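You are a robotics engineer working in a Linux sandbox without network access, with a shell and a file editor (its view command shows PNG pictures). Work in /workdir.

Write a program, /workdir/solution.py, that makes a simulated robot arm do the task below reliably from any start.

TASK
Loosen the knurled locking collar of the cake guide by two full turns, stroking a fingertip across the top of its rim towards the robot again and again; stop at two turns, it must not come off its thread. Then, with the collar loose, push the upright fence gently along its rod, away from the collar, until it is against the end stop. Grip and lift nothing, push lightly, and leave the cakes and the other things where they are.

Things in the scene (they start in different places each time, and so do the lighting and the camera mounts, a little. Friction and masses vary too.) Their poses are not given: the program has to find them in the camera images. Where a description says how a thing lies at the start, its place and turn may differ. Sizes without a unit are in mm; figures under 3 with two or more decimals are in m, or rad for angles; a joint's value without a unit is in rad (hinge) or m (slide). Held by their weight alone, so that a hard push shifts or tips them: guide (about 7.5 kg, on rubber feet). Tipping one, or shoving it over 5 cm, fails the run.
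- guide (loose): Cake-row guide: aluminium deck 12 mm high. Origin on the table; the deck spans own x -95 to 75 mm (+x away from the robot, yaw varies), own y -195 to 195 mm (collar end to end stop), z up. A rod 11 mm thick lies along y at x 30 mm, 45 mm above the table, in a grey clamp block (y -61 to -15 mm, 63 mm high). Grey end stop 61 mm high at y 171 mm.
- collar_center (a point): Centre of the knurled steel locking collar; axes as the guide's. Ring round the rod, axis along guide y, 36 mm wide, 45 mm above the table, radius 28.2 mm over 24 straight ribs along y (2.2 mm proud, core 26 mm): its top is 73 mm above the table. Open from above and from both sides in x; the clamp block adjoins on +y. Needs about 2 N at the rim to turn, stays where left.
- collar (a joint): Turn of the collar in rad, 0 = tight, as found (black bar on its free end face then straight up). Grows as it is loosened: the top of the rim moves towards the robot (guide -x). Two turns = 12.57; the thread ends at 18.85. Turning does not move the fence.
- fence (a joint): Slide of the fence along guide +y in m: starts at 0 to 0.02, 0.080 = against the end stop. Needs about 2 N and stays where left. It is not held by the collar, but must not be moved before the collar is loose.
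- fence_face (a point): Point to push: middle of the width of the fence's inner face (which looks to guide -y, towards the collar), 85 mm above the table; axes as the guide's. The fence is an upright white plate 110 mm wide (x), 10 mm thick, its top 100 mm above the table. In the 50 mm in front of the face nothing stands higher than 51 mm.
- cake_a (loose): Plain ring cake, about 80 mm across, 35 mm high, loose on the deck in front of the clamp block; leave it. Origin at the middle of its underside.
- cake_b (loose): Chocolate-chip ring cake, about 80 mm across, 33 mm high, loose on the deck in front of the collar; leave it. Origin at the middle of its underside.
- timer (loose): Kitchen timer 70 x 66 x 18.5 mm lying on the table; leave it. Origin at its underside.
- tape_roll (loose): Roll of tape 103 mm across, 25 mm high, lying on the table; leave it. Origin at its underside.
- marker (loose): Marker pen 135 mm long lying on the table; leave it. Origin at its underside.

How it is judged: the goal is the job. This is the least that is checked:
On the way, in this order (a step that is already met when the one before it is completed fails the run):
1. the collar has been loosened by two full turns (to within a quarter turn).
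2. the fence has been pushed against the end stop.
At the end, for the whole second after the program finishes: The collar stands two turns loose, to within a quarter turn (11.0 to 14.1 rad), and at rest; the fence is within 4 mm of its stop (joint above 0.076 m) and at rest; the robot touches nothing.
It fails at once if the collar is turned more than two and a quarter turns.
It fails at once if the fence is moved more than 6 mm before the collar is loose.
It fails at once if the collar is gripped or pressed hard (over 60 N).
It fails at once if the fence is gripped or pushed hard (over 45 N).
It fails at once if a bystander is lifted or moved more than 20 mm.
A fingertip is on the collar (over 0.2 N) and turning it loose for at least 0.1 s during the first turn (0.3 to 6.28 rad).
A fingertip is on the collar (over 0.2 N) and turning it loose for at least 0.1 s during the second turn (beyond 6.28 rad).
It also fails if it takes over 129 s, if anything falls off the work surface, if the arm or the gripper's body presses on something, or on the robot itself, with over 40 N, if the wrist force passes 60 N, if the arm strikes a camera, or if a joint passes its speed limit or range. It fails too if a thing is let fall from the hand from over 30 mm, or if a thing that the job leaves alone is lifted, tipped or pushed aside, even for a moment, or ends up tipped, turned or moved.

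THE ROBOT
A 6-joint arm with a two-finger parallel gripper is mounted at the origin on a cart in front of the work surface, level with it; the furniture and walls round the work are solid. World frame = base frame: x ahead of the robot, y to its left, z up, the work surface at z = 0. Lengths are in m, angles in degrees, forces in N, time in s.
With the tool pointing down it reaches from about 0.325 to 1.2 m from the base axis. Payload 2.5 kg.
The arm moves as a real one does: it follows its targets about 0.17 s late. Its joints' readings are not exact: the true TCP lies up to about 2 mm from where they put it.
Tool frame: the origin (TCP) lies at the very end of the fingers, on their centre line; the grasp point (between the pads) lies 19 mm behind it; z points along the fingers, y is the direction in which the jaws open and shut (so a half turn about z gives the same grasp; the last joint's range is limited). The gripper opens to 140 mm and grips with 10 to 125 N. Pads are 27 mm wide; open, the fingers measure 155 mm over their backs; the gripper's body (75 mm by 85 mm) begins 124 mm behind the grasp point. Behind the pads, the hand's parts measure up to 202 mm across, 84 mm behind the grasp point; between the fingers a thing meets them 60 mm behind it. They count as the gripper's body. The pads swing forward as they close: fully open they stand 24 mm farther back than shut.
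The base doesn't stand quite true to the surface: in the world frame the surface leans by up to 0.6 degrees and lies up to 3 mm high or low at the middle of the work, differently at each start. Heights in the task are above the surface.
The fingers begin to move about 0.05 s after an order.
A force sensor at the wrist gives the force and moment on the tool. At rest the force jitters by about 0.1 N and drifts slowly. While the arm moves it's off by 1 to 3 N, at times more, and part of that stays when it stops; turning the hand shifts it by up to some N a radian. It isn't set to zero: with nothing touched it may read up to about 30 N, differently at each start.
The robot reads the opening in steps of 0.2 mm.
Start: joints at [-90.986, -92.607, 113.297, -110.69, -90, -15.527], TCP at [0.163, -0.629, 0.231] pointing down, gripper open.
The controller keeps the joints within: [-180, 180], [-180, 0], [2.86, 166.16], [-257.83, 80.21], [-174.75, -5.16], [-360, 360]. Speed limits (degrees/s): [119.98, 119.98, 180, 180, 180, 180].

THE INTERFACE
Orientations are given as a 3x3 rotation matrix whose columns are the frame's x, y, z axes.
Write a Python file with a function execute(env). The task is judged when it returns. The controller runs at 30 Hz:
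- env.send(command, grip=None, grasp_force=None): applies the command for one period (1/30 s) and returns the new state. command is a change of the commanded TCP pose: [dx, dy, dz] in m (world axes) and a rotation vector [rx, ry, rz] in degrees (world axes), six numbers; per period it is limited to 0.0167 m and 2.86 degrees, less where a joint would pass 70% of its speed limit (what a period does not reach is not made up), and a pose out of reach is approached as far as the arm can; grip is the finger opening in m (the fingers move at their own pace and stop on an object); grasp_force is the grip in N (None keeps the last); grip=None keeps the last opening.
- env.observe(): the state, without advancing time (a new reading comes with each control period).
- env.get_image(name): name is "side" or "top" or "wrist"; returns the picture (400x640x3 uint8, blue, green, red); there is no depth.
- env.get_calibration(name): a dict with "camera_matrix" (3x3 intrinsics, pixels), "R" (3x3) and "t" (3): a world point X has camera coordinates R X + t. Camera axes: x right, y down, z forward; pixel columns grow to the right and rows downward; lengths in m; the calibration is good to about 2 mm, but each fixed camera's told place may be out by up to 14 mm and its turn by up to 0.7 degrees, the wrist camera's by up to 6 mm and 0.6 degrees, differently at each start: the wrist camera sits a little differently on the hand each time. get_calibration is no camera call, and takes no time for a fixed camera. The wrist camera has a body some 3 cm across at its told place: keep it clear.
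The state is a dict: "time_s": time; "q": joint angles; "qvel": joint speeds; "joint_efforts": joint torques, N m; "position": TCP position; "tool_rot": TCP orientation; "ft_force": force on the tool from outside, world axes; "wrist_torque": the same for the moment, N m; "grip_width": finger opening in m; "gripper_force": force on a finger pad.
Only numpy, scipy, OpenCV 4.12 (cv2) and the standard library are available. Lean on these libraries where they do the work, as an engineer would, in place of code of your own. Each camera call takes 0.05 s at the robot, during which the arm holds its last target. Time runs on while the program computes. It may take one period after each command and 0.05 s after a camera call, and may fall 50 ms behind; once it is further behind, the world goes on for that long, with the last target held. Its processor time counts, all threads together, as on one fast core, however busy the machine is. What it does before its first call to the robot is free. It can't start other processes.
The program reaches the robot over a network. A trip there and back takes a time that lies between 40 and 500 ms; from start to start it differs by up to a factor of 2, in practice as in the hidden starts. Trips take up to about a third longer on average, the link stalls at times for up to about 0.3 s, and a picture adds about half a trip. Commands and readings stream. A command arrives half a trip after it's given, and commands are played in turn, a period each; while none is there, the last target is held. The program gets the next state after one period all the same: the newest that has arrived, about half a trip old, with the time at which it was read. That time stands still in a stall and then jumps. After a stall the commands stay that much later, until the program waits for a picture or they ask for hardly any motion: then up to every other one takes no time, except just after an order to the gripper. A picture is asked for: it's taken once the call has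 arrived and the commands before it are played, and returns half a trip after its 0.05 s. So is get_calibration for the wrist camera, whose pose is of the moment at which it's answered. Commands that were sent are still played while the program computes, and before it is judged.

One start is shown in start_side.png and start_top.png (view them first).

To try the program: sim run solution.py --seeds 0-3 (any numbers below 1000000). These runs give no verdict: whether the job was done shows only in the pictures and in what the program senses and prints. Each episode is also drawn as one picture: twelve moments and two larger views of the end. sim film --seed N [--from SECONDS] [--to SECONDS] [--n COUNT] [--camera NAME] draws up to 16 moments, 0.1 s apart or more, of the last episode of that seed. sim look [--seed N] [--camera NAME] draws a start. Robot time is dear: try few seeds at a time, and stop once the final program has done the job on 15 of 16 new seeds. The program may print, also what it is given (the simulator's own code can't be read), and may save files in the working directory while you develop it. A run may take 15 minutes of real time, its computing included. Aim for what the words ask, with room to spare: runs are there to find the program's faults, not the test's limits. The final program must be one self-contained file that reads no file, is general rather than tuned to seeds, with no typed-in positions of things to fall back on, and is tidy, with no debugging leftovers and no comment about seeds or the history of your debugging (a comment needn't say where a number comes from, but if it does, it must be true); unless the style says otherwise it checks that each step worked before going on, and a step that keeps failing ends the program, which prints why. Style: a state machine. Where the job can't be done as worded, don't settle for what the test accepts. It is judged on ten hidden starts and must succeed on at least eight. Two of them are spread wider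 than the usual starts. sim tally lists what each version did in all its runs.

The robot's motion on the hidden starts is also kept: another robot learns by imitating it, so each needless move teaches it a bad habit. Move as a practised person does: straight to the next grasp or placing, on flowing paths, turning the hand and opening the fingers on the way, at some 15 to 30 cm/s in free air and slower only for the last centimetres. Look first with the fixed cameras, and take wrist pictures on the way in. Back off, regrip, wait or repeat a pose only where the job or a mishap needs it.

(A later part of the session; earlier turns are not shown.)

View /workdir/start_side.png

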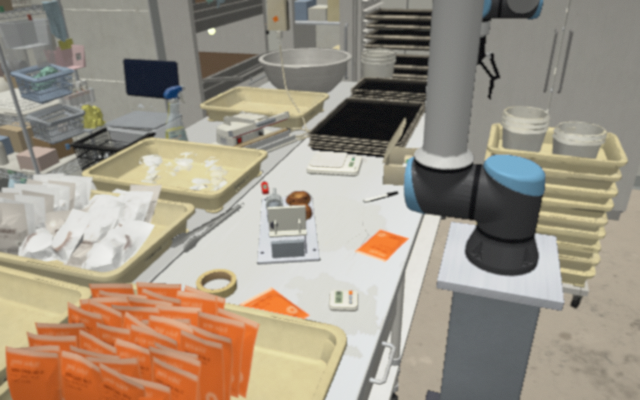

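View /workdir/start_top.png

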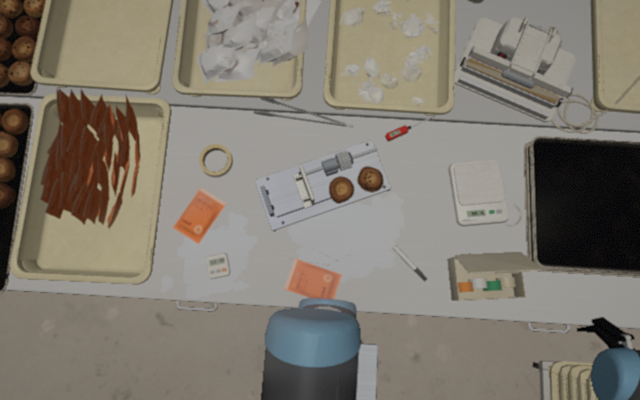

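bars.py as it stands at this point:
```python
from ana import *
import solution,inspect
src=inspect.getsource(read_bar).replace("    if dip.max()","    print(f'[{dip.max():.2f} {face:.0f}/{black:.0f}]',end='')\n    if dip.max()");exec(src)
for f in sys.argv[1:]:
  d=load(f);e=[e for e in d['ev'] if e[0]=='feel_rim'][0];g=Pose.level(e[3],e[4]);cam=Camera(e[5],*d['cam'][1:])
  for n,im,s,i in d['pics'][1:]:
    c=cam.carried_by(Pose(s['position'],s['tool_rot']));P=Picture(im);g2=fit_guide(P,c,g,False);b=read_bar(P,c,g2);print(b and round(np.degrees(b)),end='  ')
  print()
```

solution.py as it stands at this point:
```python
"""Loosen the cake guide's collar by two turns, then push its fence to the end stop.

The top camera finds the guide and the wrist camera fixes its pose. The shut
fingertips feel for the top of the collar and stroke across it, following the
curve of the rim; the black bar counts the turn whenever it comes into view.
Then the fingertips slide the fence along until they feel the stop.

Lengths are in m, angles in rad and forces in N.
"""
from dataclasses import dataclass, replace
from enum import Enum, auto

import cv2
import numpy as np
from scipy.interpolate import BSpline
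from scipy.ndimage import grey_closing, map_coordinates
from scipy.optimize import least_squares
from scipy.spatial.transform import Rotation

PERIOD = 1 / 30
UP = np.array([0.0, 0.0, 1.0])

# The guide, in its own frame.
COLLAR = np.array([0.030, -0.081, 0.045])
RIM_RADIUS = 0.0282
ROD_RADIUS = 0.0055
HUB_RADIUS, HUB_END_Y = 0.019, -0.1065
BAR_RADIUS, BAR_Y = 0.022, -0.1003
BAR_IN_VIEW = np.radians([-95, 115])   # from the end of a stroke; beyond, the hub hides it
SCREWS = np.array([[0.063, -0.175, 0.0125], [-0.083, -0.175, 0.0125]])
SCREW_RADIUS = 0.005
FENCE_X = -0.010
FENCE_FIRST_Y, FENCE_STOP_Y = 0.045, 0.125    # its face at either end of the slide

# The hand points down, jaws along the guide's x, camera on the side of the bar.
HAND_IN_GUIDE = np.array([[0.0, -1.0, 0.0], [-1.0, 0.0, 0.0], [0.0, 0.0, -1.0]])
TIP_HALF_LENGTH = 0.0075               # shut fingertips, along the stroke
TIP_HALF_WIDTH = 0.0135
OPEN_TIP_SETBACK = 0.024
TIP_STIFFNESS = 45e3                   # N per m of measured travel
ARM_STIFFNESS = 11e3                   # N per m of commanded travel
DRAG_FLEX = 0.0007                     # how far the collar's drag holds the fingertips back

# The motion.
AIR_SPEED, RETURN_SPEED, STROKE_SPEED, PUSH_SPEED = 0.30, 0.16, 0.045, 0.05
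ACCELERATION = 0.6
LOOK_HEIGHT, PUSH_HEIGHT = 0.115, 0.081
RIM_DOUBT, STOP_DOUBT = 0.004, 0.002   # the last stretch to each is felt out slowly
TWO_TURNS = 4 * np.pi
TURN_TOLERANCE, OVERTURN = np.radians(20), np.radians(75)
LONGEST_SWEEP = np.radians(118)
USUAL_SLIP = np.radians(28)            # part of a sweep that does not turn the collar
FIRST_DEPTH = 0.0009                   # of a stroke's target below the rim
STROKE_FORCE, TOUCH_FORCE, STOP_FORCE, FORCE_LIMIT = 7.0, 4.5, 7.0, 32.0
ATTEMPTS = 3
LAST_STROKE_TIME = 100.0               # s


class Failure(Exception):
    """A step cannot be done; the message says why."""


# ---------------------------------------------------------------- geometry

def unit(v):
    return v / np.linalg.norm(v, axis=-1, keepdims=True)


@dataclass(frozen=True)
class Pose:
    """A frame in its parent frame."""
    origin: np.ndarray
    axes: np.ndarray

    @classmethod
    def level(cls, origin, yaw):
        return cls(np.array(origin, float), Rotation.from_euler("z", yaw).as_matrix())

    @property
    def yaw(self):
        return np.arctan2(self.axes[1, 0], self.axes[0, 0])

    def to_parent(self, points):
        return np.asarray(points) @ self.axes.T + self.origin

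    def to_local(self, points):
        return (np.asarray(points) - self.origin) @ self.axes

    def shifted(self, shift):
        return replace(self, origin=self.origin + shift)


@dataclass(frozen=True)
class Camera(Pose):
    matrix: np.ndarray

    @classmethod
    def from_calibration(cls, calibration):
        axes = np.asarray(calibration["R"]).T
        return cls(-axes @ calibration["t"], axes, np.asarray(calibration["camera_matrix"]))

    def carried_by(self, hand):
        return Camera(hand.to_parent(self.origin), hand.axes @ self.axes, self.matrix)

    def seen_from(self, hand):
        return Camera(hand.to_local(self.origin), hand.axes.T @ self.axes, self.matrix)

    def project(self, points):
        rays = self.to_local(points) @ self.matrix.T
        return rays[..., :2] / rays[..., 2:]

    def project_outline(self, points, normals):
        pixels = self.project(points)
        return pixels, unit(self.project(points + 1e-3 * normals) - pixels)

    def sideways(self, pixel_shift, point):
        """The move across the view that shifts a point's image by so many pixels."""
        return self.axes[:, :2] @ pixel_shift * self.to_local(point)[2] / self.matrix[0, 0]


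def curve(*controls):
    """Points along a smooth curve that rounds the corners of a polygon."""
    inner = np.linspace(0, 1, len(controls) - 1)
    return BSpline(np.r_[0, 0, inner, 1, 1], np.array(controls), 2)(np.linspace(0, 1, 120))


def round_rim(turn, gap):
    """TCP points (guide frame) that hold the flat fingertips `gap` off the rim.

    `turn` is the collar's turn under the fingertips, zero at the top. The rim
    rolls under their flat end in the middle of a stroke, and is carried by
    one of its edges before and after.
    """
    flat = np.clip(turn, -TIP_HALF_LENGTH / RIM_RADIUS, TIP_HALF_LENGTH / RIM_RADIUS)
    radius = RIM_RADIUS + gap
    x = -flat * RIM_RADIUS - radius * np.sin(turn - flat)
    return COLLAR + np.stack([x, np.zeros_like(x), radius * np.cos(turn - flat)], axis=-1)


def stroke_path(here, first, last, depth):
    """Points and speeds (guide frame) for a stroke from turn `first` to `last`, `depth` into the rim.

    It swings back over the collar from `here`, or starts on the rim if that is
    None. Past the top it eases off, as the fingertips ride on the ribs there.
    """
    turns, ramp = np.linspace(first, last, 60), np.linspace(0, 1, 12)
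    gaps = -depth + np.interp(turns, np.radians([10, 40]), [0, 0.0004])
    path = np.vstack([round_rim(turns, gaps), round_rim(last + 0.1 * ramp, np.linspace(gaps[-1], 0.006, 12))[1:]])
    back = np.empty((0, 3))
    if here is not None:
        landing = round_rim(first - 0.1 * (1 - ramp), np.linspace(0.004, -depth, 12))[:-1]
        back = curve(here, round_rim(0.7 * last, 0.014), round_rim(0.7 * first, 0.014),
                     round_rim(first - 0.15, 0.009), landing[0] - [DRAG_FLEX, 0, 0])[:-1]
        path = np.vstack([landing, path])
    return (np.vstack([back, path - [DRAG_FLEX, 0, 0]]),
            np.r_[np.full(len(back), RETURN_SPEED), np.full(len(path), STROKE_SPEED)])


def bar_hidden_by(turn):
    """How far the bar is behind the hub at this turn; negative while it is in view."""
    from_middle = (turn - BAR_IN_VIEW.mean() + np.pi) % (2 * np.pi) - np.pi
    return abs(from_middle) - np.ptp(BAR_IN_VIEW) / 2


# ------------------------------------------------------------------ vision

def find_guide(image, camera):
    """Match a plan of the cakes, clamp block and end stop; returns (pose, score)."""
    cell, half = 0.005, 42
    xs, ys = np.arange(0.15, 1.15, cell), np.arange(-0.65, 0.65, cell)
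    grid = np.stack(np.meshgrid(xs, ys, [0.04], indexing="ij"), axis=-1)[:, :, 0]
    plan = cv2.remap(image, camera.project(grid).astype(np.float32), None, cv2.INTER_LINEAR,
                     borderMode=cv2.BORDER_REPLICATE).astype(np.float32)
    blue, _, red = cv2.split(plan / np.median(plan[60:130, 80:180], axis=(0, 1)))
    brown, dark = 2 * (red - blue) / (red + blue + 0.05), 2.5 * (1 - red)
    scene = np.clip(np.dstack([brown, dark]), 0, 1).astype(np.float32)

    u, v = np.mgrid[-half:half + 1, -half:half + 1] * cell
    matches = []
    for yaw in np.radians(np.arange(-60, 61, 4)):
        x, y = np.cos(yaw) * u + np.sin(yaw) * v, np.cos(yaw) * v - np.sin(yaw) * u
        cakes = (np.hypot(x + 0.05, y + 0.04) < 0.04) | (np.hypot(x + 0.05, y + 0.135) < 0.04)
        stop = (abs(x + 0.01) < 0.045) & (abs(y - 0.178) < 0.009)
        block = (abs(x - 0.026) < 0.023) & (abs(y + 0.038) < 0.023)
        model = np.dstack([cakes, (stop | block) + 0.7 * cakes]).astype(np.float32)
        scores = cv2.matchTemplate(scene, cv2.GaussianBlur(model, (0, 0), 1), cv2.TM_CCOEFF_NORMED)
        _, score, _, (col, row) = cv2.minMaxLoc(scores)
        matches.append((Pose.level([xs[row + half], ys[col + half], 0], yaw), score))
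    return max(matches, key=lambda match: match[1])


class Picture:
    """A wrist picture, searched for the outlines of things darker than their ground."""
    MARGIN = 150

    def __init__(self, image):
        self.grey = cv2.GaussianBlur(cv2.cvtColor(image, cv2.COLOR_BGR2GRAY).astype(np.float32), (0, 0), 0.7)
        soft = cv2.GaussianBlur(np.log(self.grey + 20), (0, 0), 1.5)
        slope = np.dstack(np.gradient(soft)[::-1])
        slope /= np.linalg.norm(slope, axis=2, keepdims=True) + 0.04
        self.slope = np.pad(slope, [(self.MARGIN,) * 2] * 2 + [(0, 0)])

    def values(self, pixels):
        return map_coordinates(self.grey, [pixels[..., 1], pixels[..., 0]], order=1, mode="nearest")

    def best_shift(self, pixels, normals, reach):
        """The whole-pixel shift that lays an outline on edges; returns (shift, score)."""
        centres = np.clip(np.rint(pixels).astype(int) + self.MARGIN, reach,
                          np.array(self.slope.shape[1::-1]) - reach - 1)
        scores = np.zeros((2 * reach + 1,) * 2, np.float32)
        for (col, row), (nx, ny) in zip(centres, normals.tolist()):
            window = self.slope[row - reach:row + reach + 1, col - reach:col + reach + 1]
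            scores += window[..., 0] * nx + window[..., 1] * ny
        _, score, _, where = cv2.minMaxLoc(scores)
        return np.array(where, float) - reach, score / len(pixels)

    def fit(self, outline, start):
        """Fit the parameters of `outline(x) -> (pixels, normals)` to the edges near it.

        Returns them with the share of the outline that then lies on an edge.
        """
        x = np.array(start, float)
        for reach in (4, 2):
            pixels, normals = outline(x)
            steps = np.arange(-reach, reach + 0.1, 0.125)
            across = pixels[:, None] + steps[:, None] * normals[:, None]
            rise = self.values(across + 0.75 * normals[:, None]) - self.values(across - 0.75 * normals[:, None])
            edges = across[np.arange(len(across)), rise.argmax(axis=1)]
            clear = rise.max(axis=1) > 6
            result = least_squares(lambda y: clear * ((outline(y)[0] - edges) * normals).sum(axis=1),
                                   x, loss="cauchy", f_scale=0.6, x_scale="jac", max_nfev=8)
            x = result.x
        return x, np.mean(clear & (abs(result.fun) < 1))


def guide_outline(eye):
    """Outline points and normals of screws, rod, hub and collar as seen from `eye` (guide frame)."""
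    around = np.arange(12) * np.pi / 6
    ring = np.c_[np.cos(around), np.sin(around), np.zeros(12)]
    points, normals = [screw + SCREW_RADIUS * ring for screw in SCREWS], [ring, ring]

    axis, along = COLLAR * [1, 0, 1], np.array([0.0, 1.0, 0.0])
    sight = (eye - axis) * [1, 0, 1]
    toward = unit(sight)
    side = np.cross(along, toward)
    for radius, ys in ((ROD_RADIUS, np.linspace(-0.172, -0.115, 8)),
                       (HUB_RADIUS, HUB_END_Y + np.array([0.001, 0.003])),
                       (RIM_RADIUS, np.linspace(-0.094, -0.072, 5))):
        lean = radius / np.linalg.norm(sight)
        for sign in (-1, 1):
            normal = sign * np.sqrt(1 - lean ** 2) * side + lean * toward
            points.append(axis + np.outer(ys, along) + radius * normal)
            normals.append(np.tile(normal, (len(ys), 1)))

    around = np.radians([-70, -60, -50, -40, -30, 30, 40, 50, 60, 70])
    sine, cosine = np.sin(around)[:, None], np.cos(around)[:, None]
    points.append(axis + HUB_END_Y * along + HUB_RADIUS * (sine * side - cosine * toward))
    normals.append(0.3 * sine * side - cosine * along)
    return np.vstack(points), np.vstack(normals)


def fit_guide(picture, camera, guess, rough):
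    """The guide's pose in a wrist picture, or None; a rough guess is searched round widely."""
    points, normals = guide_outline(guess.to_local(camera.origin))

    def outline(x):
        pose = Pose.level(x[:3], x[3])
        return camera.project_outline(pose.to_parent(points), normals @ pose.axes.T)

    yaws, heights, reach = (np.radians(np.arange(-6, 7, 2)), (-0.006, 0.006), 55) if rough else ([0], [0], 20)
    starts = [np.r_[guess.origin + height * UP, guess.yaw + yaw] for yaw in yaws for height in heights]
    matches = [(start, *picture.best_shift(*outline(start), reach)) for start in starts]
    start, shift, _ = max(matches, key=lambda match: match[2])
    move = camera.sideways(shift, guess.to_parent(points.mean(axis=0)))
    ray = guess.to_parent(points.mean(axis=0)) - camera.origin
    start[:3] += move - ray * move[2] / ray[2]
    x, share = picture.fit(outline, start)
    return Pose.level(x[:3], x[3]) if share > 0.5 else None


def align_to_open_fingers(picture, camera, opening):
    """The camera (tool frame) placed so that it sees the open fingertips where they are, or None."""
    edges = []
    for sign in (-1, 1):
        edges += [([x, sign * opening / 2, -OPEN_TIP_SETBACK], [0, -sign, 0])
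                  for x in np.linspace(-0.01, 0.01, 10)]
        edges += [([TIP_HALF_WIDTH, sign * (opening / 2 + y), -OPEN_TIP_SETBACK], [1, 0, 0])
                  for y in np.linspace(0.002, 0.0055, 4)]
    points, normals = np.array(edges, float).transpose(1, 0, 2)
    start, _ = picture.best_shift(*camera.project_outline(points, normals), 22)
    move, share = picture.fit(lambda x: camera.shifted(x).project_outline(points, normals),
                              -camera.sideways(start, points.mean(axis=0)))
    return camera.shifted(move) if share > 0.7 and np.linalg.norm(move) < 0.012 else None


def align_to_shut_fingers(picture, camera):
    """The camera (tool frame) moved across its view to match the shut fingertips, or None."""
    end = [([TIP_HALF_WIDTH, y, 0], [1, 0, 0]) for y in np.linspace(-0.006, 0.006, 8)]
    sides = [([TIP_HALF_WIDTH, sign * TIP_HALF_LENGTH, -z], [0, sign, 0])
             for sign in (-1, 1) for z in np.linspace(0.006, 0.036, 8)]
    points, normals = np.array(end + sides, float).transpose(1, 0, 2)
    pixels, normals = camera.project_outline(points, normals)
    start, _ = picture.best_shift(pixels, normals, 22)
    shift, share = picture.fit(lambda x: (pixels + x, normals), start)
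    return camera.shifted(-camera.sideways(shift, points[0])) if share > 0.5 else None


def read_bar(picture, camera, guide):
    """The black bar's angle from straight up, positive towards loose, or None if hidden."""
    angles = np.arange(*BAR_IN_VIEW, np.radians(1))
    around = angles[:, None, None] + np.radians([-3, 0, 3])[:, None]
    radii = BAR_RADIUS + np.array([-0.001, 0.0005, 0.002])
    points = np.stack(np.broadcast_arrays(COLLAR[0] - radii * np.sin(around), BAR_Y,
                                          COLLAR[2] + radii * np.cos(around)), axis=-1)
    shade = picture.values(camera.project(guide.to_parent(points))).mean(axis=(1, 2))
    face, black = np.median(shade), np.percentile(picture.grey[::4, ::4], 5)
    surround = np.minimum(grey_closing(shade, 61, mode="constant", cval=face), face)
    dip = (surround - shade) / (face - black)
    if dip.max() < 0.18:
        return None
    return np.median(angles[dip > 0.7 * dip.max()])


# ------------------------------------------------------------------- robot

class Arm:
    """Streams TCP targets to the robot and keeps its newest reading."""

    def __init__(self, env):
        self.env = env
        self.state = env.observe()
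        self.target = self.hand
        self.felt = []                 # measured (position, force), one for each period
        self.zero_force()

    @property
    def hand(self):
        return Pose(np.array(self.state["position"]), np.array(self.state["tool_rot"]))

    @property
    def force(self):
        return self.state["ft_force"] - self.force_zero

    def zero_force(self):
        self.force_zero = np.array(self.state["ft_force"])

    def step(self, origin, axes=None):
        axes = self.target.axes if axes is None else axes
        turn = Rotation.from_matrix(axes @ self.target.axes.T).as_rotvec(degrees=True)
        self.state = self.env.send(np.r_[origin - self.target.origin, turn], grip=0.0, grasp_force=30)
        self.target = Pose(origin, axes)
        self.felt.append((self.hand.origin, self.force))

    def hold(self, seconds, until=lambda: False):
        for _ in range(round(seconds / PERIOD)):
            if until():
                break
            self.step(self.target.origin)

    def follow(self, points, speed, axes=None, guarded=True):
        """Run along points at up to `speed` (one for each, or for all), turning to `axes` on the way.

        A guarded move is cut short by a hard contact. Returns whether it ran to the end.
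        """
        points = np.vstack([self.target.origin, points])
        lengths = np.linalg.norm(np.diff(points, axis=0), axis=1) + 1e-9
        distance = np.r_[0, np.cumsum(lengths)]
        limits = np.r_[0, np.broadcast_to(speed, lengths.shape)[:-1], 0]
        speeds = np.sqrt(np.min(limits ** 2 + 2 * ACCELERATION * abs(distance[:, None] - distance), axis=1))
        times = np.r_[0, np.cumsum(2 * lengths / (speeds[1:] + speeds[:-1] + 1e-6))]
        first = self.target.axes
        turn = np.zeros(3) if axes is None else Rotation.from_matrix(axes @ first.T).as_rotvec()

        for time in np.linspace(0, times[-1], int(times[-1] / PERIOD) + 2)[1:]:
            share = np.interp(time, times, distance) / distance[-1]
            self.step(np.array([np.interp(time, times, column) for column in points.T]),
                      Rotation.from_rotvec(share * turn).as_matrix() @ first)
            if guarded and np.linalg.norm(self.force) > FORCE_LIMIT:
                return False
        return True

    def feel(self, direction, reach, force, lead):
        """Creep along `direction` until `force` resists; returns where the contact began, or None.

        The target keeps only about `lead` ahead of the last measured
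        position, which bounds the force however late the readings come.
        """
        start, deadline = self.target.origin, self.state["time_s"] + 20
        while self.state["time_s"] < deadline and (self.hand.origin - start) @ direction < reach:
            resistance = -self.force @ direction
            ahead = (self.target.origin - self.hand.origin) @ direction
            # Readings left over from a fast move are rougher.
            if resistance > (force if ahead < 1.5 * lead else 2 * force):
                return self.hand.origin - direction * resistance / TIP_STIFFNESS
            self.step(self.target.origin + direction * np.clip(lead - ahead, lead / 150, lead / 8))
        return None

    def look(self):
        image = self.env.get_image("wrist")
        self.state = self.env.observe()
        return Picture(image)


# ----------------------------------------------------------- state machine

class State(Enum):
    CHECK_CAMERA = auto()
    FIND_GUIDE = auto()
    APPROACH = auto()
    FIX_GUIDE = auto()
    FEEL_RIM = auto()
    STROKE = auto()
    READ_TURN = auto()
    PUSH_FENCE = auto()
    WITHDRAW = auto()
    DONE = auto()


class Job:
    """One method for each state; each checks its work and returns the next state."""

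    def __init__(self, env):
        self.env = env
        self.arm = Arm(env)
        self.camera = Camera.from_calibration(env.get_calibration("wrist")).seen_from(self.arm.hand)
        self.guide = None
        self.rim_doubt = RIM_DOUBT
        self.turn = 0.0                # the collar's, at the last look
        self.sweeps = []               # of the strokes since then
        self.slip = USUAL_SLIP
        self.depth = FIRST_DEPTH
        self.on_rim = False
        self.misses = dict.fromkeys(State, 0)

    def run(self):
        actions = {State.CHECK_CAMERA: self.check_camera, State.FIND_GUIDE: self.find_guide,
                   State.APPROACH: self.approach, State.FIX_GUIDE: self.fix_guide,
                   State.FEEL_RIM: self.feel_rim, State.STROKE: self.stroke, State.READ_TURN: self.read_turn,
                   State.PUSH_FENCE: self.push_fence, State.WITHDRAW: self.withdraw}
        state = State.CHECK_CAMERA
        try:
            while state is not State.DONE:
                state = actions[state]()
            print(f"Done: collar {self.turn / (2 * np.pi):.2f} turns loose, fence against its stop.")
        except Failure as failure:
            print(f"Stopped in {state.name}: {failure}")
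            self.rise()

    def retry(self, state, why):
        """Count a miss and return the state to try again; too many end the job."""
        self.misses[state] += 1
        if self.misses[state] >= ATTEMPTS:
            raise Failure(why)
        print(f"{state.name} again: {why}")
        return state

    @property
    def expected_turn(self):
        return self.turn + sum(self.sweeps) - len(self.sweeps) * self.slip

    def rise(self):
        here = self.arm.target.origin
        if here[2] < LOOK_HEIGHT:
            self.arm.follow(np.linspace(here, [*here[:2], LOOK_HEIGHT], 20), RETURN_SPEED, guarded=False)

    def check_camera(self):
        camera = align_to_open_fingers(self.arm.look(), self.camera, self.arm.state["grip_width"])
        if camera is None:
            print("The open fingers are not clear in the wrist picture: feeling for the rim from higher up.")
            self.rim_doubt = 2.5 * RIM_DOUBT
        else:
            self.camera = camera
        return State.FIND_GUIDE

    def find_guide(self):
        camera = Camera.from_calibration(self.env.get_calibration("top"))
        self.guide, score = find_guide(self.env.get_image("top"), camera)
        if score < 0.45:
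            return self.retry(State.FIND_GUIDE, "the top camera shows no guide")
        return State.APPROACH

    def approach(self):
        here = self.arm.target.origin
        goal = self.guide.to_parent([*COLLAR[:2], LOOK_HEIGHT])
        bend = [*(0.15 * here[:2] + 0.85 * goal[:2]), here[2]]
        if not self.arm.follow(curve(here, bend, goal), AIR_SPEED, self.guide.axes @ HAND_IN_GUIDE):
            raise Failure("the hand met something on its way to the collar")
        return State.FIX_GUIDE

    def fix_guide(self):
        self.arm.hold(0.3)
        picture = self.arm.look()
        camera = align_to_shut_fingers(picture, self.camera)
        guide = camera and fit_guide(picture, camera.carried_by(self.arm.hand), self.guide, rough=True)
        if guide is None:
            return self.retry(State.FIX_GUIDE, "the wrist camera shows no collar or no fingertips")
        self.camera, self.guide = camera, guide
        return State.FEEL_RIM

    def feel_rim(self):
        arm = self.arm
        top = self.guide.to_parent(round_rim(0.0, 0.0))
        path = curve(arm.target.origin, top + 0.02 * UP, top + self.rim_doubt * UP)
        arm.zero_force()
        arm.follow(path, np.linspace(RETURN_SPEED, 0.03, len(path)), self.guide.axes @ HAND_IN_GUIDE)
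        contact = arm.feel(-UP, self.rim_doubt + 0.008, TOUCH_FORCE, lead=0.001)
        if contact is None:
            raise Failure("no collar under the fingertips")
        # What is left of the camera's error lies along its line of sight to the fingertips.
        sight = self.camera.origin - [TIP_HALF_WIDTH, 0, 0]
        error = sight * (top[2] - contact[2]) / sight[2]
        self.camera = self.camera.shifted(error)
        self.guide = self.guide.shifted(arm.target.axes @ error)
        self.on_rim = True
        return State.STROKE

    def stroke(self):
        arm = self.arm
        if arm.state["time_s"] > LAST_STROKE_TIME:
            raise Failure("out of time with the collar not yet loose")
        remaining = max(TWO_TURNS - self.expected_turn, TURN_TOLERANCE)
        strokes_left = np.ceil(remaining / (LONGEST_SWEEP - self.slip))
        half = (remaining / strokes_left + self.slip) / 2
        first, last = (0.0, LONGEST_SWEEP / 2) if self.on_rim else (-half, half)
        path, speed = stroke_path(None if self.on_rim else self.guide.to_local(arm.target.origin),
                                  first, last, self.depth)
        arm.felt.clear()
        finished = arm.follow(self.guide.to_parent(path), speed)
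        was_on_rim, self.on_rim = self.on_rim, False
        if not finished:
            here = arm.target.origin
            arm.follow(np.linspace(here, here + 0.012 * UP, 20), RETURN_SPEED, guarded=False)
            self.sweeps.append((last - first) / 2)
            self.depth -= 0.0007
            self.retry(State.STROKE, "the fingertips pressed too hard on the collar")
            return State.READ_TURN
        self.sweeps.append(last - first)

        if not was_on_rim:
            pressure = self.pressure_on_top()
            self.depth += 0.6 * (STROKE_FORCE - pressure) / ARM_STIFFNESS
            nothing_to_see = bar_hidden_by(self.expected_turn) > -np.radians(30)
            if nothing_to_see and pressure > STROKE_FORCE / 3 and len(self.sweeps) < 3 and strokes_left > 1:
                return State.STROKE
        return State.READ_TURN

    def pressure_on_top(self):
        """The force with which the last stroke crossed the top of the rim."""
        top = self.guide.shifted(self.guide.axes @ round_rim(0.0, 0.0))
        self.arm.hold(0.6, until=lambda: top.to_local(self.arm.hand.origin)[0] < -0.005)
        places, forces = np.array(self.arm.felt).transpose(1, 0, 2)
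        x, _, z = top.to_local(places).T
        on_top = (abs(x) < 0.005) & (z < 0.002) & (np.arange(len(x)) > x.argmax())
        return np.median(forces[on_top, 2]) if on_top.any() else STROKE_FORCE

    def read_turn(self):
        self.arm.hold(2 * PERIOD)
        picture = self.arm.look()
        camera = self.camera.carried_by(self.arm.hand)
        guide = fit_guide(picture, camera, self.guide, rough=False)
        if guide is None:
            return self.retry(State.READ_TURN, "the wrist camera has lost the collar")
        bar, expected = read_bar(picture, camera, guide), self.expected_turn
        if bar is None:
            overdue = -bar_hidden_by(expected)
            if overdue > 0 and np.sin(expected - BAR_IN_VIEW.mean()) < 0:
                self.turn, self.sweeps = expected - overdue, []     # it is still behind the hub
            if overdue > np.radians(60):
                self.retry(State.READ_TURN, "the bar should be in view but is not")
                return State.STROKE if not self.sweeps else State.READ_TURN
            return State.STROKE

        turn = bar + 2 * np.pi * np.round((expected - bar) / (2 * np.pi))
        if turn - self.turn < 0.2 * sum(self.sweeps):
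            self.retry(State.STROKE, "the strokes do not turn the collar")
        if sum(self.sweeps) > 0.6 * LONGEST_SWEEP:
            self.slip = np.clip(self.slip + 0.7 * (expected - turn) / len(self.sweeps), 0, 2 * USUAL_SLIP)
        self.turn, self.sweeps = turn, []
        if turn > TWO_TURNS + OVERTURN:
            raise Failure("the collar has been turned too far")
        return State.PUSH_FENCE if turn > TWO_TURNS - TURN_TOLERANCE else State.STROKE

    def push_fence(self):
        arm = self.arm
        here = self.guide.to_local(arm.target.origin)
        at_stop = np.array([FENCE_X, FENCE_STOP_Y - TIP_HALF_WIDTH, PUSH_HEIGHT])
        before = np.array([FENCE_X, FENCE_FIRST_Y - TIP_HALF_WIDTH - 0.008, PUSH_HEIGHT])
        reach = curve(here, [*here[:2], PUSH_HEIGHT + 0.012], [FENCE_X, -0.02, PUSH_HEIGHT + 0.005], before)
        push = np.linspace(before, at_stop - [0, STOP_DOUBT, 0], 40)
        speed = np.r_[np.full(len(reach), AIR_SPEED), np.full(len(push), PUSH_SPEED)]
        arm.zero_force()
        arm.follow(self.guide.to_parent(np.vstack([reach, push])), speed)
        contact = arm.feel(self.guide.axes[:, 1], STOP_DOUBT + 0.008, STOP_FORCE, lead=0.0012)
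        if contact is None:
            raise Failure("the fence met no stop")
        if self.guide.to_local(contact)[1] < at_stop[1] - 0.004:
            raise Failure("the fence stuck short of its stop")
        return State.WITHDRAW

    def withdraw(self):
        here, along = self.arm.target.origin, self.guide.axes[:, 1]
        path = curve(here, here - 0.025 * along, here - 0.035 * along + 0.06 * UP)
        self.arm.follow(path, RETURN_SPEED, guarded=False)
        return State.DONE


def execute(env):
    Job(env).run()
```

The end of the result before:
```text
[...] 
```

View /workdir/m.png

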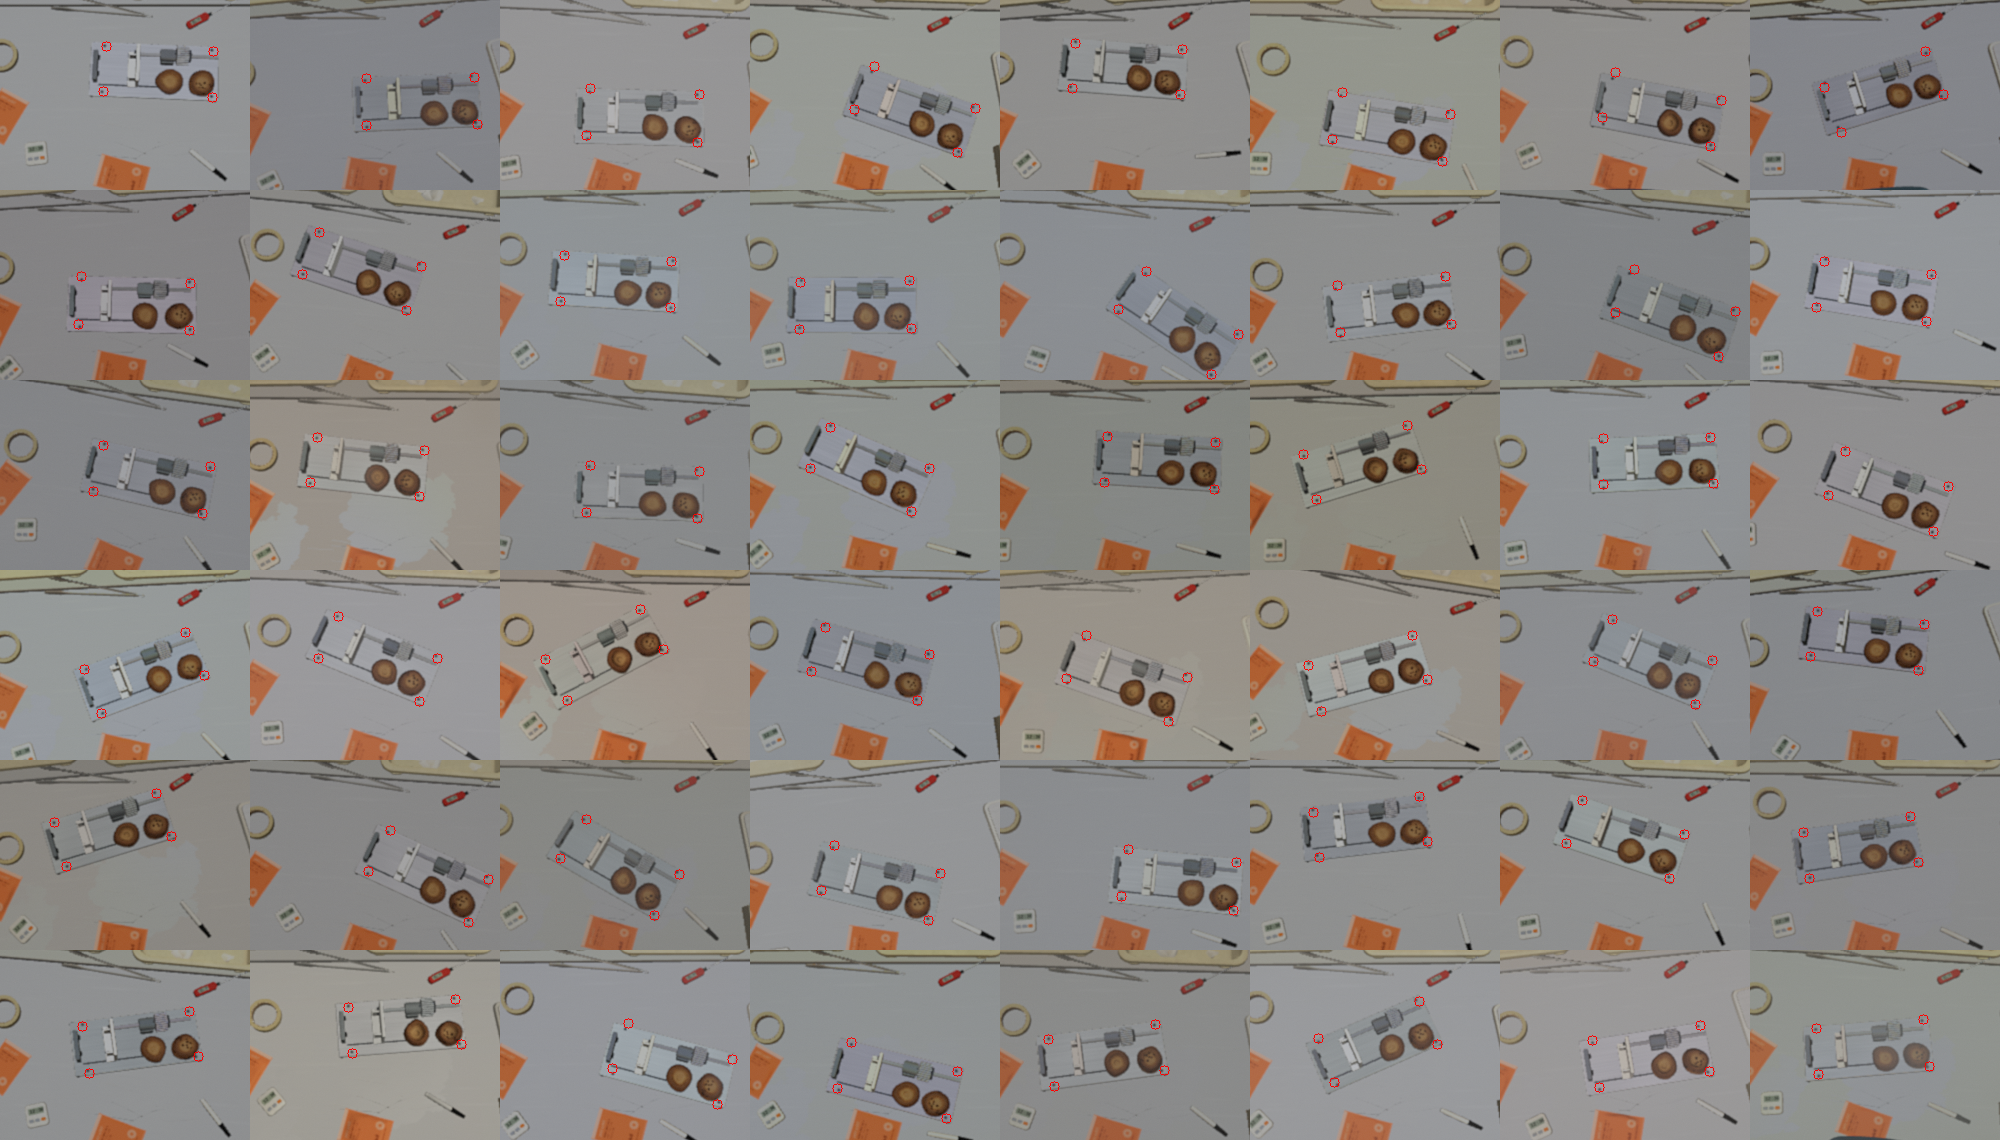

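```bash
cd /workdir; cat > ed.py <<'E'
s=open('solution.py').read()
i=s.index("        if bar is None:");j=s.index("        turn = bar +")
s=s[:i]+'''        if bar is None:
            return self.reckon_without_bar()

'''+s[j:]
s=s.replace('''    def push_fence(self):''','''    def reckon_without_bar(self):
        expected = self.expected_turn
        if bar_hidden_by(expected) < -np.radians(60):
            self.retry(State.READ_TURN, "the bar should be in view but is not")
        overdue = (expected - BAR_IN_VIEW[0]) % (2 * np.pi)
        if overdue < np.radians(150) and self.turn < expected - overdue + np.radians(1):
            self.turn, self.sweeps = expected - overdue, []      # it has yet to come out from behind the hub
        return State.STROKE if self.expected_turn < TWO_TURNS - TURN_TOLERANCE else State.READ_TURN

    def push_fence(self):''')
open('solution.py','w').write(s)
E
python3 ed.py; cat solution.py dbg_tail.py > dbg.py; for s in 36 50 71; do sim run dbg.py --seeds $s; done | tee out.txt; F=$(grep -o '/workdir/data/r_.*pk' out.txt); python3 ana.py $F; python3 bars.py $F
```

View /workdir/m.png

```text
seed 36: ran (38.28 s, 0.1 s of it while the program computed)
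  peaks (forces smoothed over 0.04 s; joint_speed as a share of its limit): {'wrist_N': 20.21, 'joint_speed': 0.31}
  printed:
    Done: collar 1.98 turns loose, fence against its stop.
    /workdir/data/r_18602561.pk
seed 36 drawn, picture: /workdir/pics/film_7_36.png
1 run
seed 50: ran (41.2 s, 0.11 s of it while the program computed)
  peaks (forces smoothed over 0.04 s; joint_speed as a share of its limit): {'wrist_N': 17.05, 'joint_speed': 0.28}
  printed:
    Done: collar 2.01 turns loose, fence against its stop.
    /workdir/data/r_18639809.pk
seed 50 drawn, picture: /workdir/pics/film_8_50.png
1 run
seed 71: ran (41.98 s, 0.11 s of it while the program computed)
  peaks (forces smoothed over 0.04 s; joint_speed as a share of its limit): {'wrist_N': 20.28, 'joint_speed': 0.29}
  printed:
    Done: collar 2.00 turns loose, fence against its stop.
    /workdir/data/r_18673374.pk
seed 71 drawn, picture: /workdir/pics/film_9_71.png
1 run
/workdir/data/r_18602561.pk cam [  75.1    9.3 -223.5]
find_guide  t=1.3 [ 490. -135.    0.] -32.0 [ 0.5 -1.4 -2.3] turn 0 st 28 dep 0.90 end [ -15.3 -592.3  231.2] 
approach    t=3.6 [ 490. -135.    0.] -32.0 [ 0.5 -1.4 -2.3] turn 0 st 28 dep 0.90 end [  26.1 -134.3  160.2] [2.3 2.1 2. ]
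fix_guide   t=3.9 [ 493.1 -125.7    2.7] -31.9 [ 0.5 -1.6 -2.3] turn 0 st 28 dep 0.90 end [ 31.4 -99.5 122.7] [1.  1.6 1.7]
feel_rim    t=8.7 [ 493.3 -125.4    1.5] -31.9 [ 0.2 -1.6 -1.1] turn 0 st 28 dep 0.90 end [ 30.  -81.3  73.1] [2.4 1.7 4.9]
stroke      t=9.6 [ 493.3 -125.4    1.5] -31.9 [ 0.2 -1.6 -1.1] turn 31 st 28 dep 0.90 end [ 14.5 -81.1  71.6] [ 7.   1.7 13.9]
read_turn   t=9.7 [ 493.3 -125.4    1.5] -31.9 [ 0.2 -1.6 -1.1] turn 45 st 28 dep 0.90 end [ 11.5 -81.1  70.5] [0.3 0.3 0.5]
stroke      t=12.5 [ 493.3 -125.4    1.5] -31.9 [ 0.2 -1.6 -1.1] turn 129 st 28 dep 0.96 end [ 21.2 -81.1  73. ] [3.9 2.3 4.5]
stroke      t=14.8 [ 493.3 -125.4    1.5] -31.9 [ 0.2 -1.6 -1.1] turn 213 st 28 dep 0.96 end [ 21.5 -81.   72.9] [4.  3.3 7.5]
stroke      t=17.0 [ 493.3 -125.4    1.5] -31.9 [ 0.2 -1.6 -1.1] turn 298 st 28 dep 0.98 end [ 21.5 -81.1  73. ] [4.1 3.3 8. ]
read_turn   t=17.1 [ 493.3 -125.4    1.5] -31.9 [ 0.2 -1.6 -1.1] turn 315 st 24 dep 0.98 end [ 18.5 -81.1  72.7] [1.1 0.2 0.4]
stroke      t=19.9 [ 493.3 -125.4    1.5] -31.9 [ 0.2 -1.6 -1.1] turn 396 st 24 dep 0.98 end [ 17.8 -81.1  72.5] [3.6 2.5 8.5]
read_turn   t=19.9 [ 493.3 -125.4    1.5] -31.9 [ 0.2 -1.6 -1.1] turn 395 st 25 dep 0.98 end [ 14.8 -81.1  71.8] [0.7 1.6 0.3]
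stroke      t=22.7 [ 493.3 -125.4    1.5] -31.9 [ 0.2 -1.6 -1.1] turn 476 st 25 dep 1.00 end [ 23.2 -81.1  72.9] [3.2 1.9 8.9]
stroke      t=24.8 [ 493.3 -125.4    1.5] -31.9 [ 0.2 -1.6 -1.1] turn 558 st 25 dep 0.98 end [ 23.8 -81.1  73. ] [3.5 1.8 6. ]
stroke      t=27.0 [ 493.3 -125.4    1.5] -31.9 [ 0.2 -1.6 -1.1] turn 639 st 25 dep 0.95 end [ 22.8 -81.1  72.8] [5.9 2.8 7.2]
read_turn   t=27.1 [ 493.3 -125.4    1.5] -31.9 [ 0.2 -1.6 -1.1] turn 646 st 23 dep 0.95 end [ 19.8 -81.1  72.5] [0.3 0.1 0.1]
stroke      t=29.8 [ 493.3 -125.4    1.5] -31.9 [ 0.2 -1.6 -1.1] turn 720 st 23 dep 0.97 end [ 19.1 -81.1  72.5] [4.  2.6 4.9]
read_turn   t=29.8 [ 493.3 -125.4    1.5] -31.9 [ 0.2 -1.6 -1.1] turn 714 st 27 dep 0.97 end [ 16.9 -81.1  72.1] [0.5 0.1 0.3]
push_fence  t=35.5 [ 493.3 -125.4    1.5] -31.9 [ 0.2 -1.6 -1.1] turn 714 st 27 dep 0.97 end [ -9.9 112.6  81. ] [3.6 7.3 5.4]
withdraw    t=36.3 [ 493.3 -125.4    1.5] -31.9 [ 0.2 -1.6 -1.1] turn 714 st 27 dep 0.97 end [-10.2  98.2  90.2] [1.6 7.7 2.7]
/workdir/data/r_18639809.pk cam [  75.1    9.3 -223.5]
find_guide  t=1.4 [605.  90.   0.] 28.0 [ 0.8 -1.5  1.3] turn 0 st 28 dep 0.90 end [-727.7 -427.6  231.2] 
approach    t=4.8 [605.  90.   0.] 28.0 [ 0.8 -1.5  1.3] turn 0 st 28 dep 0.90 end [ -35.2 -111.8  155.8] [2.  1.8 1.9]
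fix_guide   t=5.1 [619.8 102.4  -4.5] 28.8 [ 1.4 -1.9  1.5] turn 0 st 28 dep 0.90 end [ -3.4 -91.1 130.4] [1.7 1.6 1.8]
feel_rim    t=9.2 [619.9 102.2  -3.6] 28.8 [ 1.6 -1.9  0.5] turn 0 st 28 dep 0.90 end [ 30.1 -80.8  73.1] [1.5 1.3 5.1]
stroke      t=10.1 [619.9 102.2  -3.6] 28.8 [ 1.6 -1.9  0.5] turn 31 st 28 dep 0.90 end [ 16.2 -81.2  72. ] [ 5.7  3.8 10.8]
read_turn   t=10.2 [619.9 102.2  -3.6] 28.8 [ 1.6 -1.9  0.5] turn 49 st 28 dep 0.90 end [ 12.7 -81.3  71. ] [0.1 0.6 0.1]
stroke      t=13.1 [619.9 102.2  -3.6] 28.8 [ 1.6 -1.9  0.5] turn 132 st 28 dep 0.91 end [ 17.8 -81.4  72.6] [2.8 3.5 6.4]
stroke      t=15.3 [619.9 102.2  -3.6] 28.8 [ 1.6 -1.9  0.5] turn 216 st 28 dep 0.90 end [ 18.1 -81.4  72.8] [5.2 2.9 9.6]
stroke      t=17.6 [619.9 102.2  -3.6] 28.8 [ 1.6 -1.9  0.5] turn 300 st 28 dep 0.88 end [ 17.3 -81.3  72.3] [ 4.4  3.2 11.3]
read_turn   t=17.7 [619.9 102.2  -3.6] 28.8 [ 1.6 -1.9  0.5] turn 288 st 31 dep 0.88 end [ 15.2 -81.3  71.8] [0.2 0.1 0.5]
stroke      t=20.6 [619.9 102.2  -3.6] 28.8 [ 1.6 -1.9  0.5] turn 375 st 31 dep 0.86 end [ 16.8 -81.3  72.1] [2.8 2.6 6.3]
read_turn   t=20.6 [619.9 102.2  -3.6] 28.8 [ 1.6 -1.9  0.5] turn 365 st 38 dep 0.86 end [ 13.9 -81.3  71.4] [1.  0.4 0.2]
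stroke      t=23.5 [619.9 102.2  -3.6] 28.8 [ 1.6 -1.9  0.5] turn 436 st 38 dep 0.86 end [ 18.4 -81.4  72.7] [4.3 3.1 5.9]
read_turn   t=23.5 [619.9 102.2  -3.6] 28.8 [ 1.6 -1.9  0.5] turn 446 st 31 dep 0.86 end [ 16.2 -81.4  72.3] [0.6 0.1 0.5]
stroke      t=26.2 [619.9 102.2  -3.6] 28.8 [ 1.6 -1.9  0.5] turn 515 st 31 dep 0.84 end [ 24.7 -81.2  73. ] [3.1 2.6 9.4]
stroke      t=28.3 [619.9 102.2  -3.6] 28.8 [ 1.6 -1.9  0.5] turn 583 st 31 dep 0.88 end [ 23.7 -81.3  73. ] [4.4 2.4 6.8]
stroke      t=30.4 [619.9 102.2  -3.6] 28.8 [ 1.6 -1.9  0.5] turn 652 st 31 dep 0.90 end [ 24.1 -81.2  73. ] [5.2 2.4 6.4]
read_turn   t=30.5 [619.9 102.2  -3.6] 28.8 [ 1.6 -1.9  0.5] turn 664 st 28 dep 0.90 end [ 20.8 -81.3  72.9] [0.3 0.8 2.4]
stroke      t=32.9 [619.9 102.2  -3.6] 28.8 [ 1.6 -1.9  0.5] turn 720 st 28 dep 0.86 end [ 24.6 -81.2  73. ] [5.1 2.3 8.3]
read_turn   t=33.0 [619.9 102.2  -3.6] 28.8 [ 1.6 -1.9  0.5] turn 723 st 26 dep 0.86 end [ 21.8 -81.3  72.9] [1.1 1.8 1.5]
push_fence  t=38.4 [619.9 102.2  -3.6] 28.8 [ 1.6 -1.9  0.5] turn 723 st 26 dep 0.86 end [ -9.9 111.2  81.2] [4.7 7.1 4.7]
withdraw    t=39.1 [619.9 102.2  -3.6] 28.8 [ 1.6 -1.9  0.5] turn 723 st 26 dep 0.86 end [-10.2  99.9  87.1] [1.8 8.  2. ]
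/workdir/data/r_18673374.pk cam [  75.1    9.3 -223.5]
find_guide  t=1.5 [550.  45.   0.] 8.0 [3.4 0.5 0.3] turn 0 st 28 dep 0.90 end [-476.9 -613.8  231.2] 
approach    t=4.5 [550.  45.   0.] 8.0 [3.4 0.5 0.3] turn 0 st 28 dep 0.90 end [ -22.7 -137.8  161.4] [1.6 2.2 1.7]
fix_guide   t=4.8 [559.4  44.8  -2.1] 9.0 [3.8 0.3 0.4] turn 0 st 28 dep 0.90 end [  7.7 -92.1 130.9] [1.4 0.7 2.1]
feel_rim    t=9.5 [559.4  44.8  -2.1] 9.0 [3.8 0.3 0.3] turn 0 st 28 dep 0.90 end [ 30.1 -81.1  73.1] [1.7 1.1 5.7]
stroke      t=10.4 [559.4  44.8  -2.1] 9.0 [3.8 0.3 0.3] turn 31 st 28 dep 0.90 end [ 17.  -81.2  72.1] [ 6.3  3.1 13.5]
read_turn   t=10.4 [559.4  44.8  -2.1] 9.0 [3.8 0.3 0.3] turn 42 st 28 dep 0.90 end [ 13.8 -81.2  71.3] [0.1 0.4 0.6]
stroke      t=13.3 [559.4  44.8  -2.1] 9.0 [3.8 0.3 0.3] turn 127 st 28 dep 0.87 end [ 18.9 -81.2  72.7] [3.4 3.8 6.3]
stroke      t=15.6 [559.4  44.8  -2.1] 9.0 [3.8 0.3 0.3] turn 212 st 28 dep 0.83 end [ 18.7 -81.1  72.7] [2.9 3.6 8.9]
stroke      t=17.9 [559.4  44.8  -2.1] 9.0 [3.8 0.3 0.3] turn 296 st 28 dep 0.86 end [ 18.7 -81.2  72.7] [4.  3.1 8.6]
read_turn   t=17.9 [559.4  44.8  -2.1] 9.0 [3.8 0.3 0.3] turn 302 st 27 dep 0.86 end [ 16.1 -81.2  72.2] [0.1 0.9 0.5]
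stroke      t=20.8 [559.4  44.8  -2.1] 9.0 [3.8 0.3 0.3] turn 386 st 27 dep 0.83 end [ 19.4 -81.1  72.8] [3.5 2.7 6.5]
read_turn   t=20.8 [559.4  44.8  -2.1] 9.0 [3.8 0.3 0.3] turn 383 st 29 dep 0.83 end [ 16.4 -81.1  72.2] [0.6 0.6 0.6]
stroke      t=23.7 [559.4  44.8  -2.1] 9.0 [3.8 0.3 0.3] turn 467 st 29 dep 0.83 end [ 19.  -81.1  72.7] [3.2 2.5 7.6]
stroke      t=26.0 [559.4  44.8  -2.1] 9.0 [3.8 0.3 0.3] turn 551 st 29 dep 0.83 end [ 18.3 -81.2  72.6] [4.1 3.4 8.1]
stroke      t=28.2 [559.4  44.8  -2.1] 9.0 [3.8 0.3 0.3] turn 636 st 29 dep 0.81 end [ 19.4 -81.1  72.7] [3.9 3.4 7.9]
read_turn   t=28.3 [559.4  44.8  -2.1] 9.0 [3.8 0.3 0.3] turn 628 st 31 dep 0.81 end [ 15.8 -81.2  72. ] [2.5 2.2 6.2]
stroke      t=30.8 [559.4  44.8  -2.1] 9.0 [3.8 0.3 0.3] turn 674 st 31 dep 0.80 end [ 24.6 -81.2  73.1] [3.9 3.8 7.9]
read_turn   t=30.9 [559.4  44.8  -2.1] 9.0 [3.8 0.3 0.3] turn 685 st 23 dep 0.80 end [ 22.1 -81.2  73.1] [0.6 0.6 0.2]
stroke      t=33.2 [559.4  44.8  -2.1] 9.0 [3.8 0.3 0.3] turn 720 st 23 dep 0.86 end [ 24.4 -81.2  73.1] [3.3 4.3 7.1]
read_turn   t=33.2 [559.4  44.8  -2.1] 9.0 [3.8 0.3 0.3] turn 721 st 23 dep 0.86 end [ 21.1 -81.2  73. ] [0.2 1.2 0.2]
push_fence  t=39.1 [559.4  44.8  -2.1] 9.0 [3.8 0.3 0.3] turn 721 st 23 dep 0.86 end [ -9.9 112.2  81. ] [4.3 8.8 9.5]
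withdraw    t=39.9 [559.4  44.8  -2.1] 9.0 [3.8 0.3 0.3] turn 721 st 23 dep 0.86 end [-10.2 102.9  85.4] [1.2 7.9 2.2]
[0.73 88/13]0  [0.80 92/14]45  [0.79 91/13]-45  [0.82 92/13]35  [0.53 91/13]-74  [0.83 92/13]-6  
[0.69 83/12]1  [0.88 85/13]49  [0.72 83/12]-71  [0.70 85/13]5  [0.72 84/13]86  [0.81 84/12]-56  [0.72 85/12]3  
[0.75 80/9]2  [0.84 84/10]42  [0.81 80/10]-57  [0.88 84/10]23  [0.57 82/10]-92  [0.86 81/10]-35  [0.80 84/10]1
```

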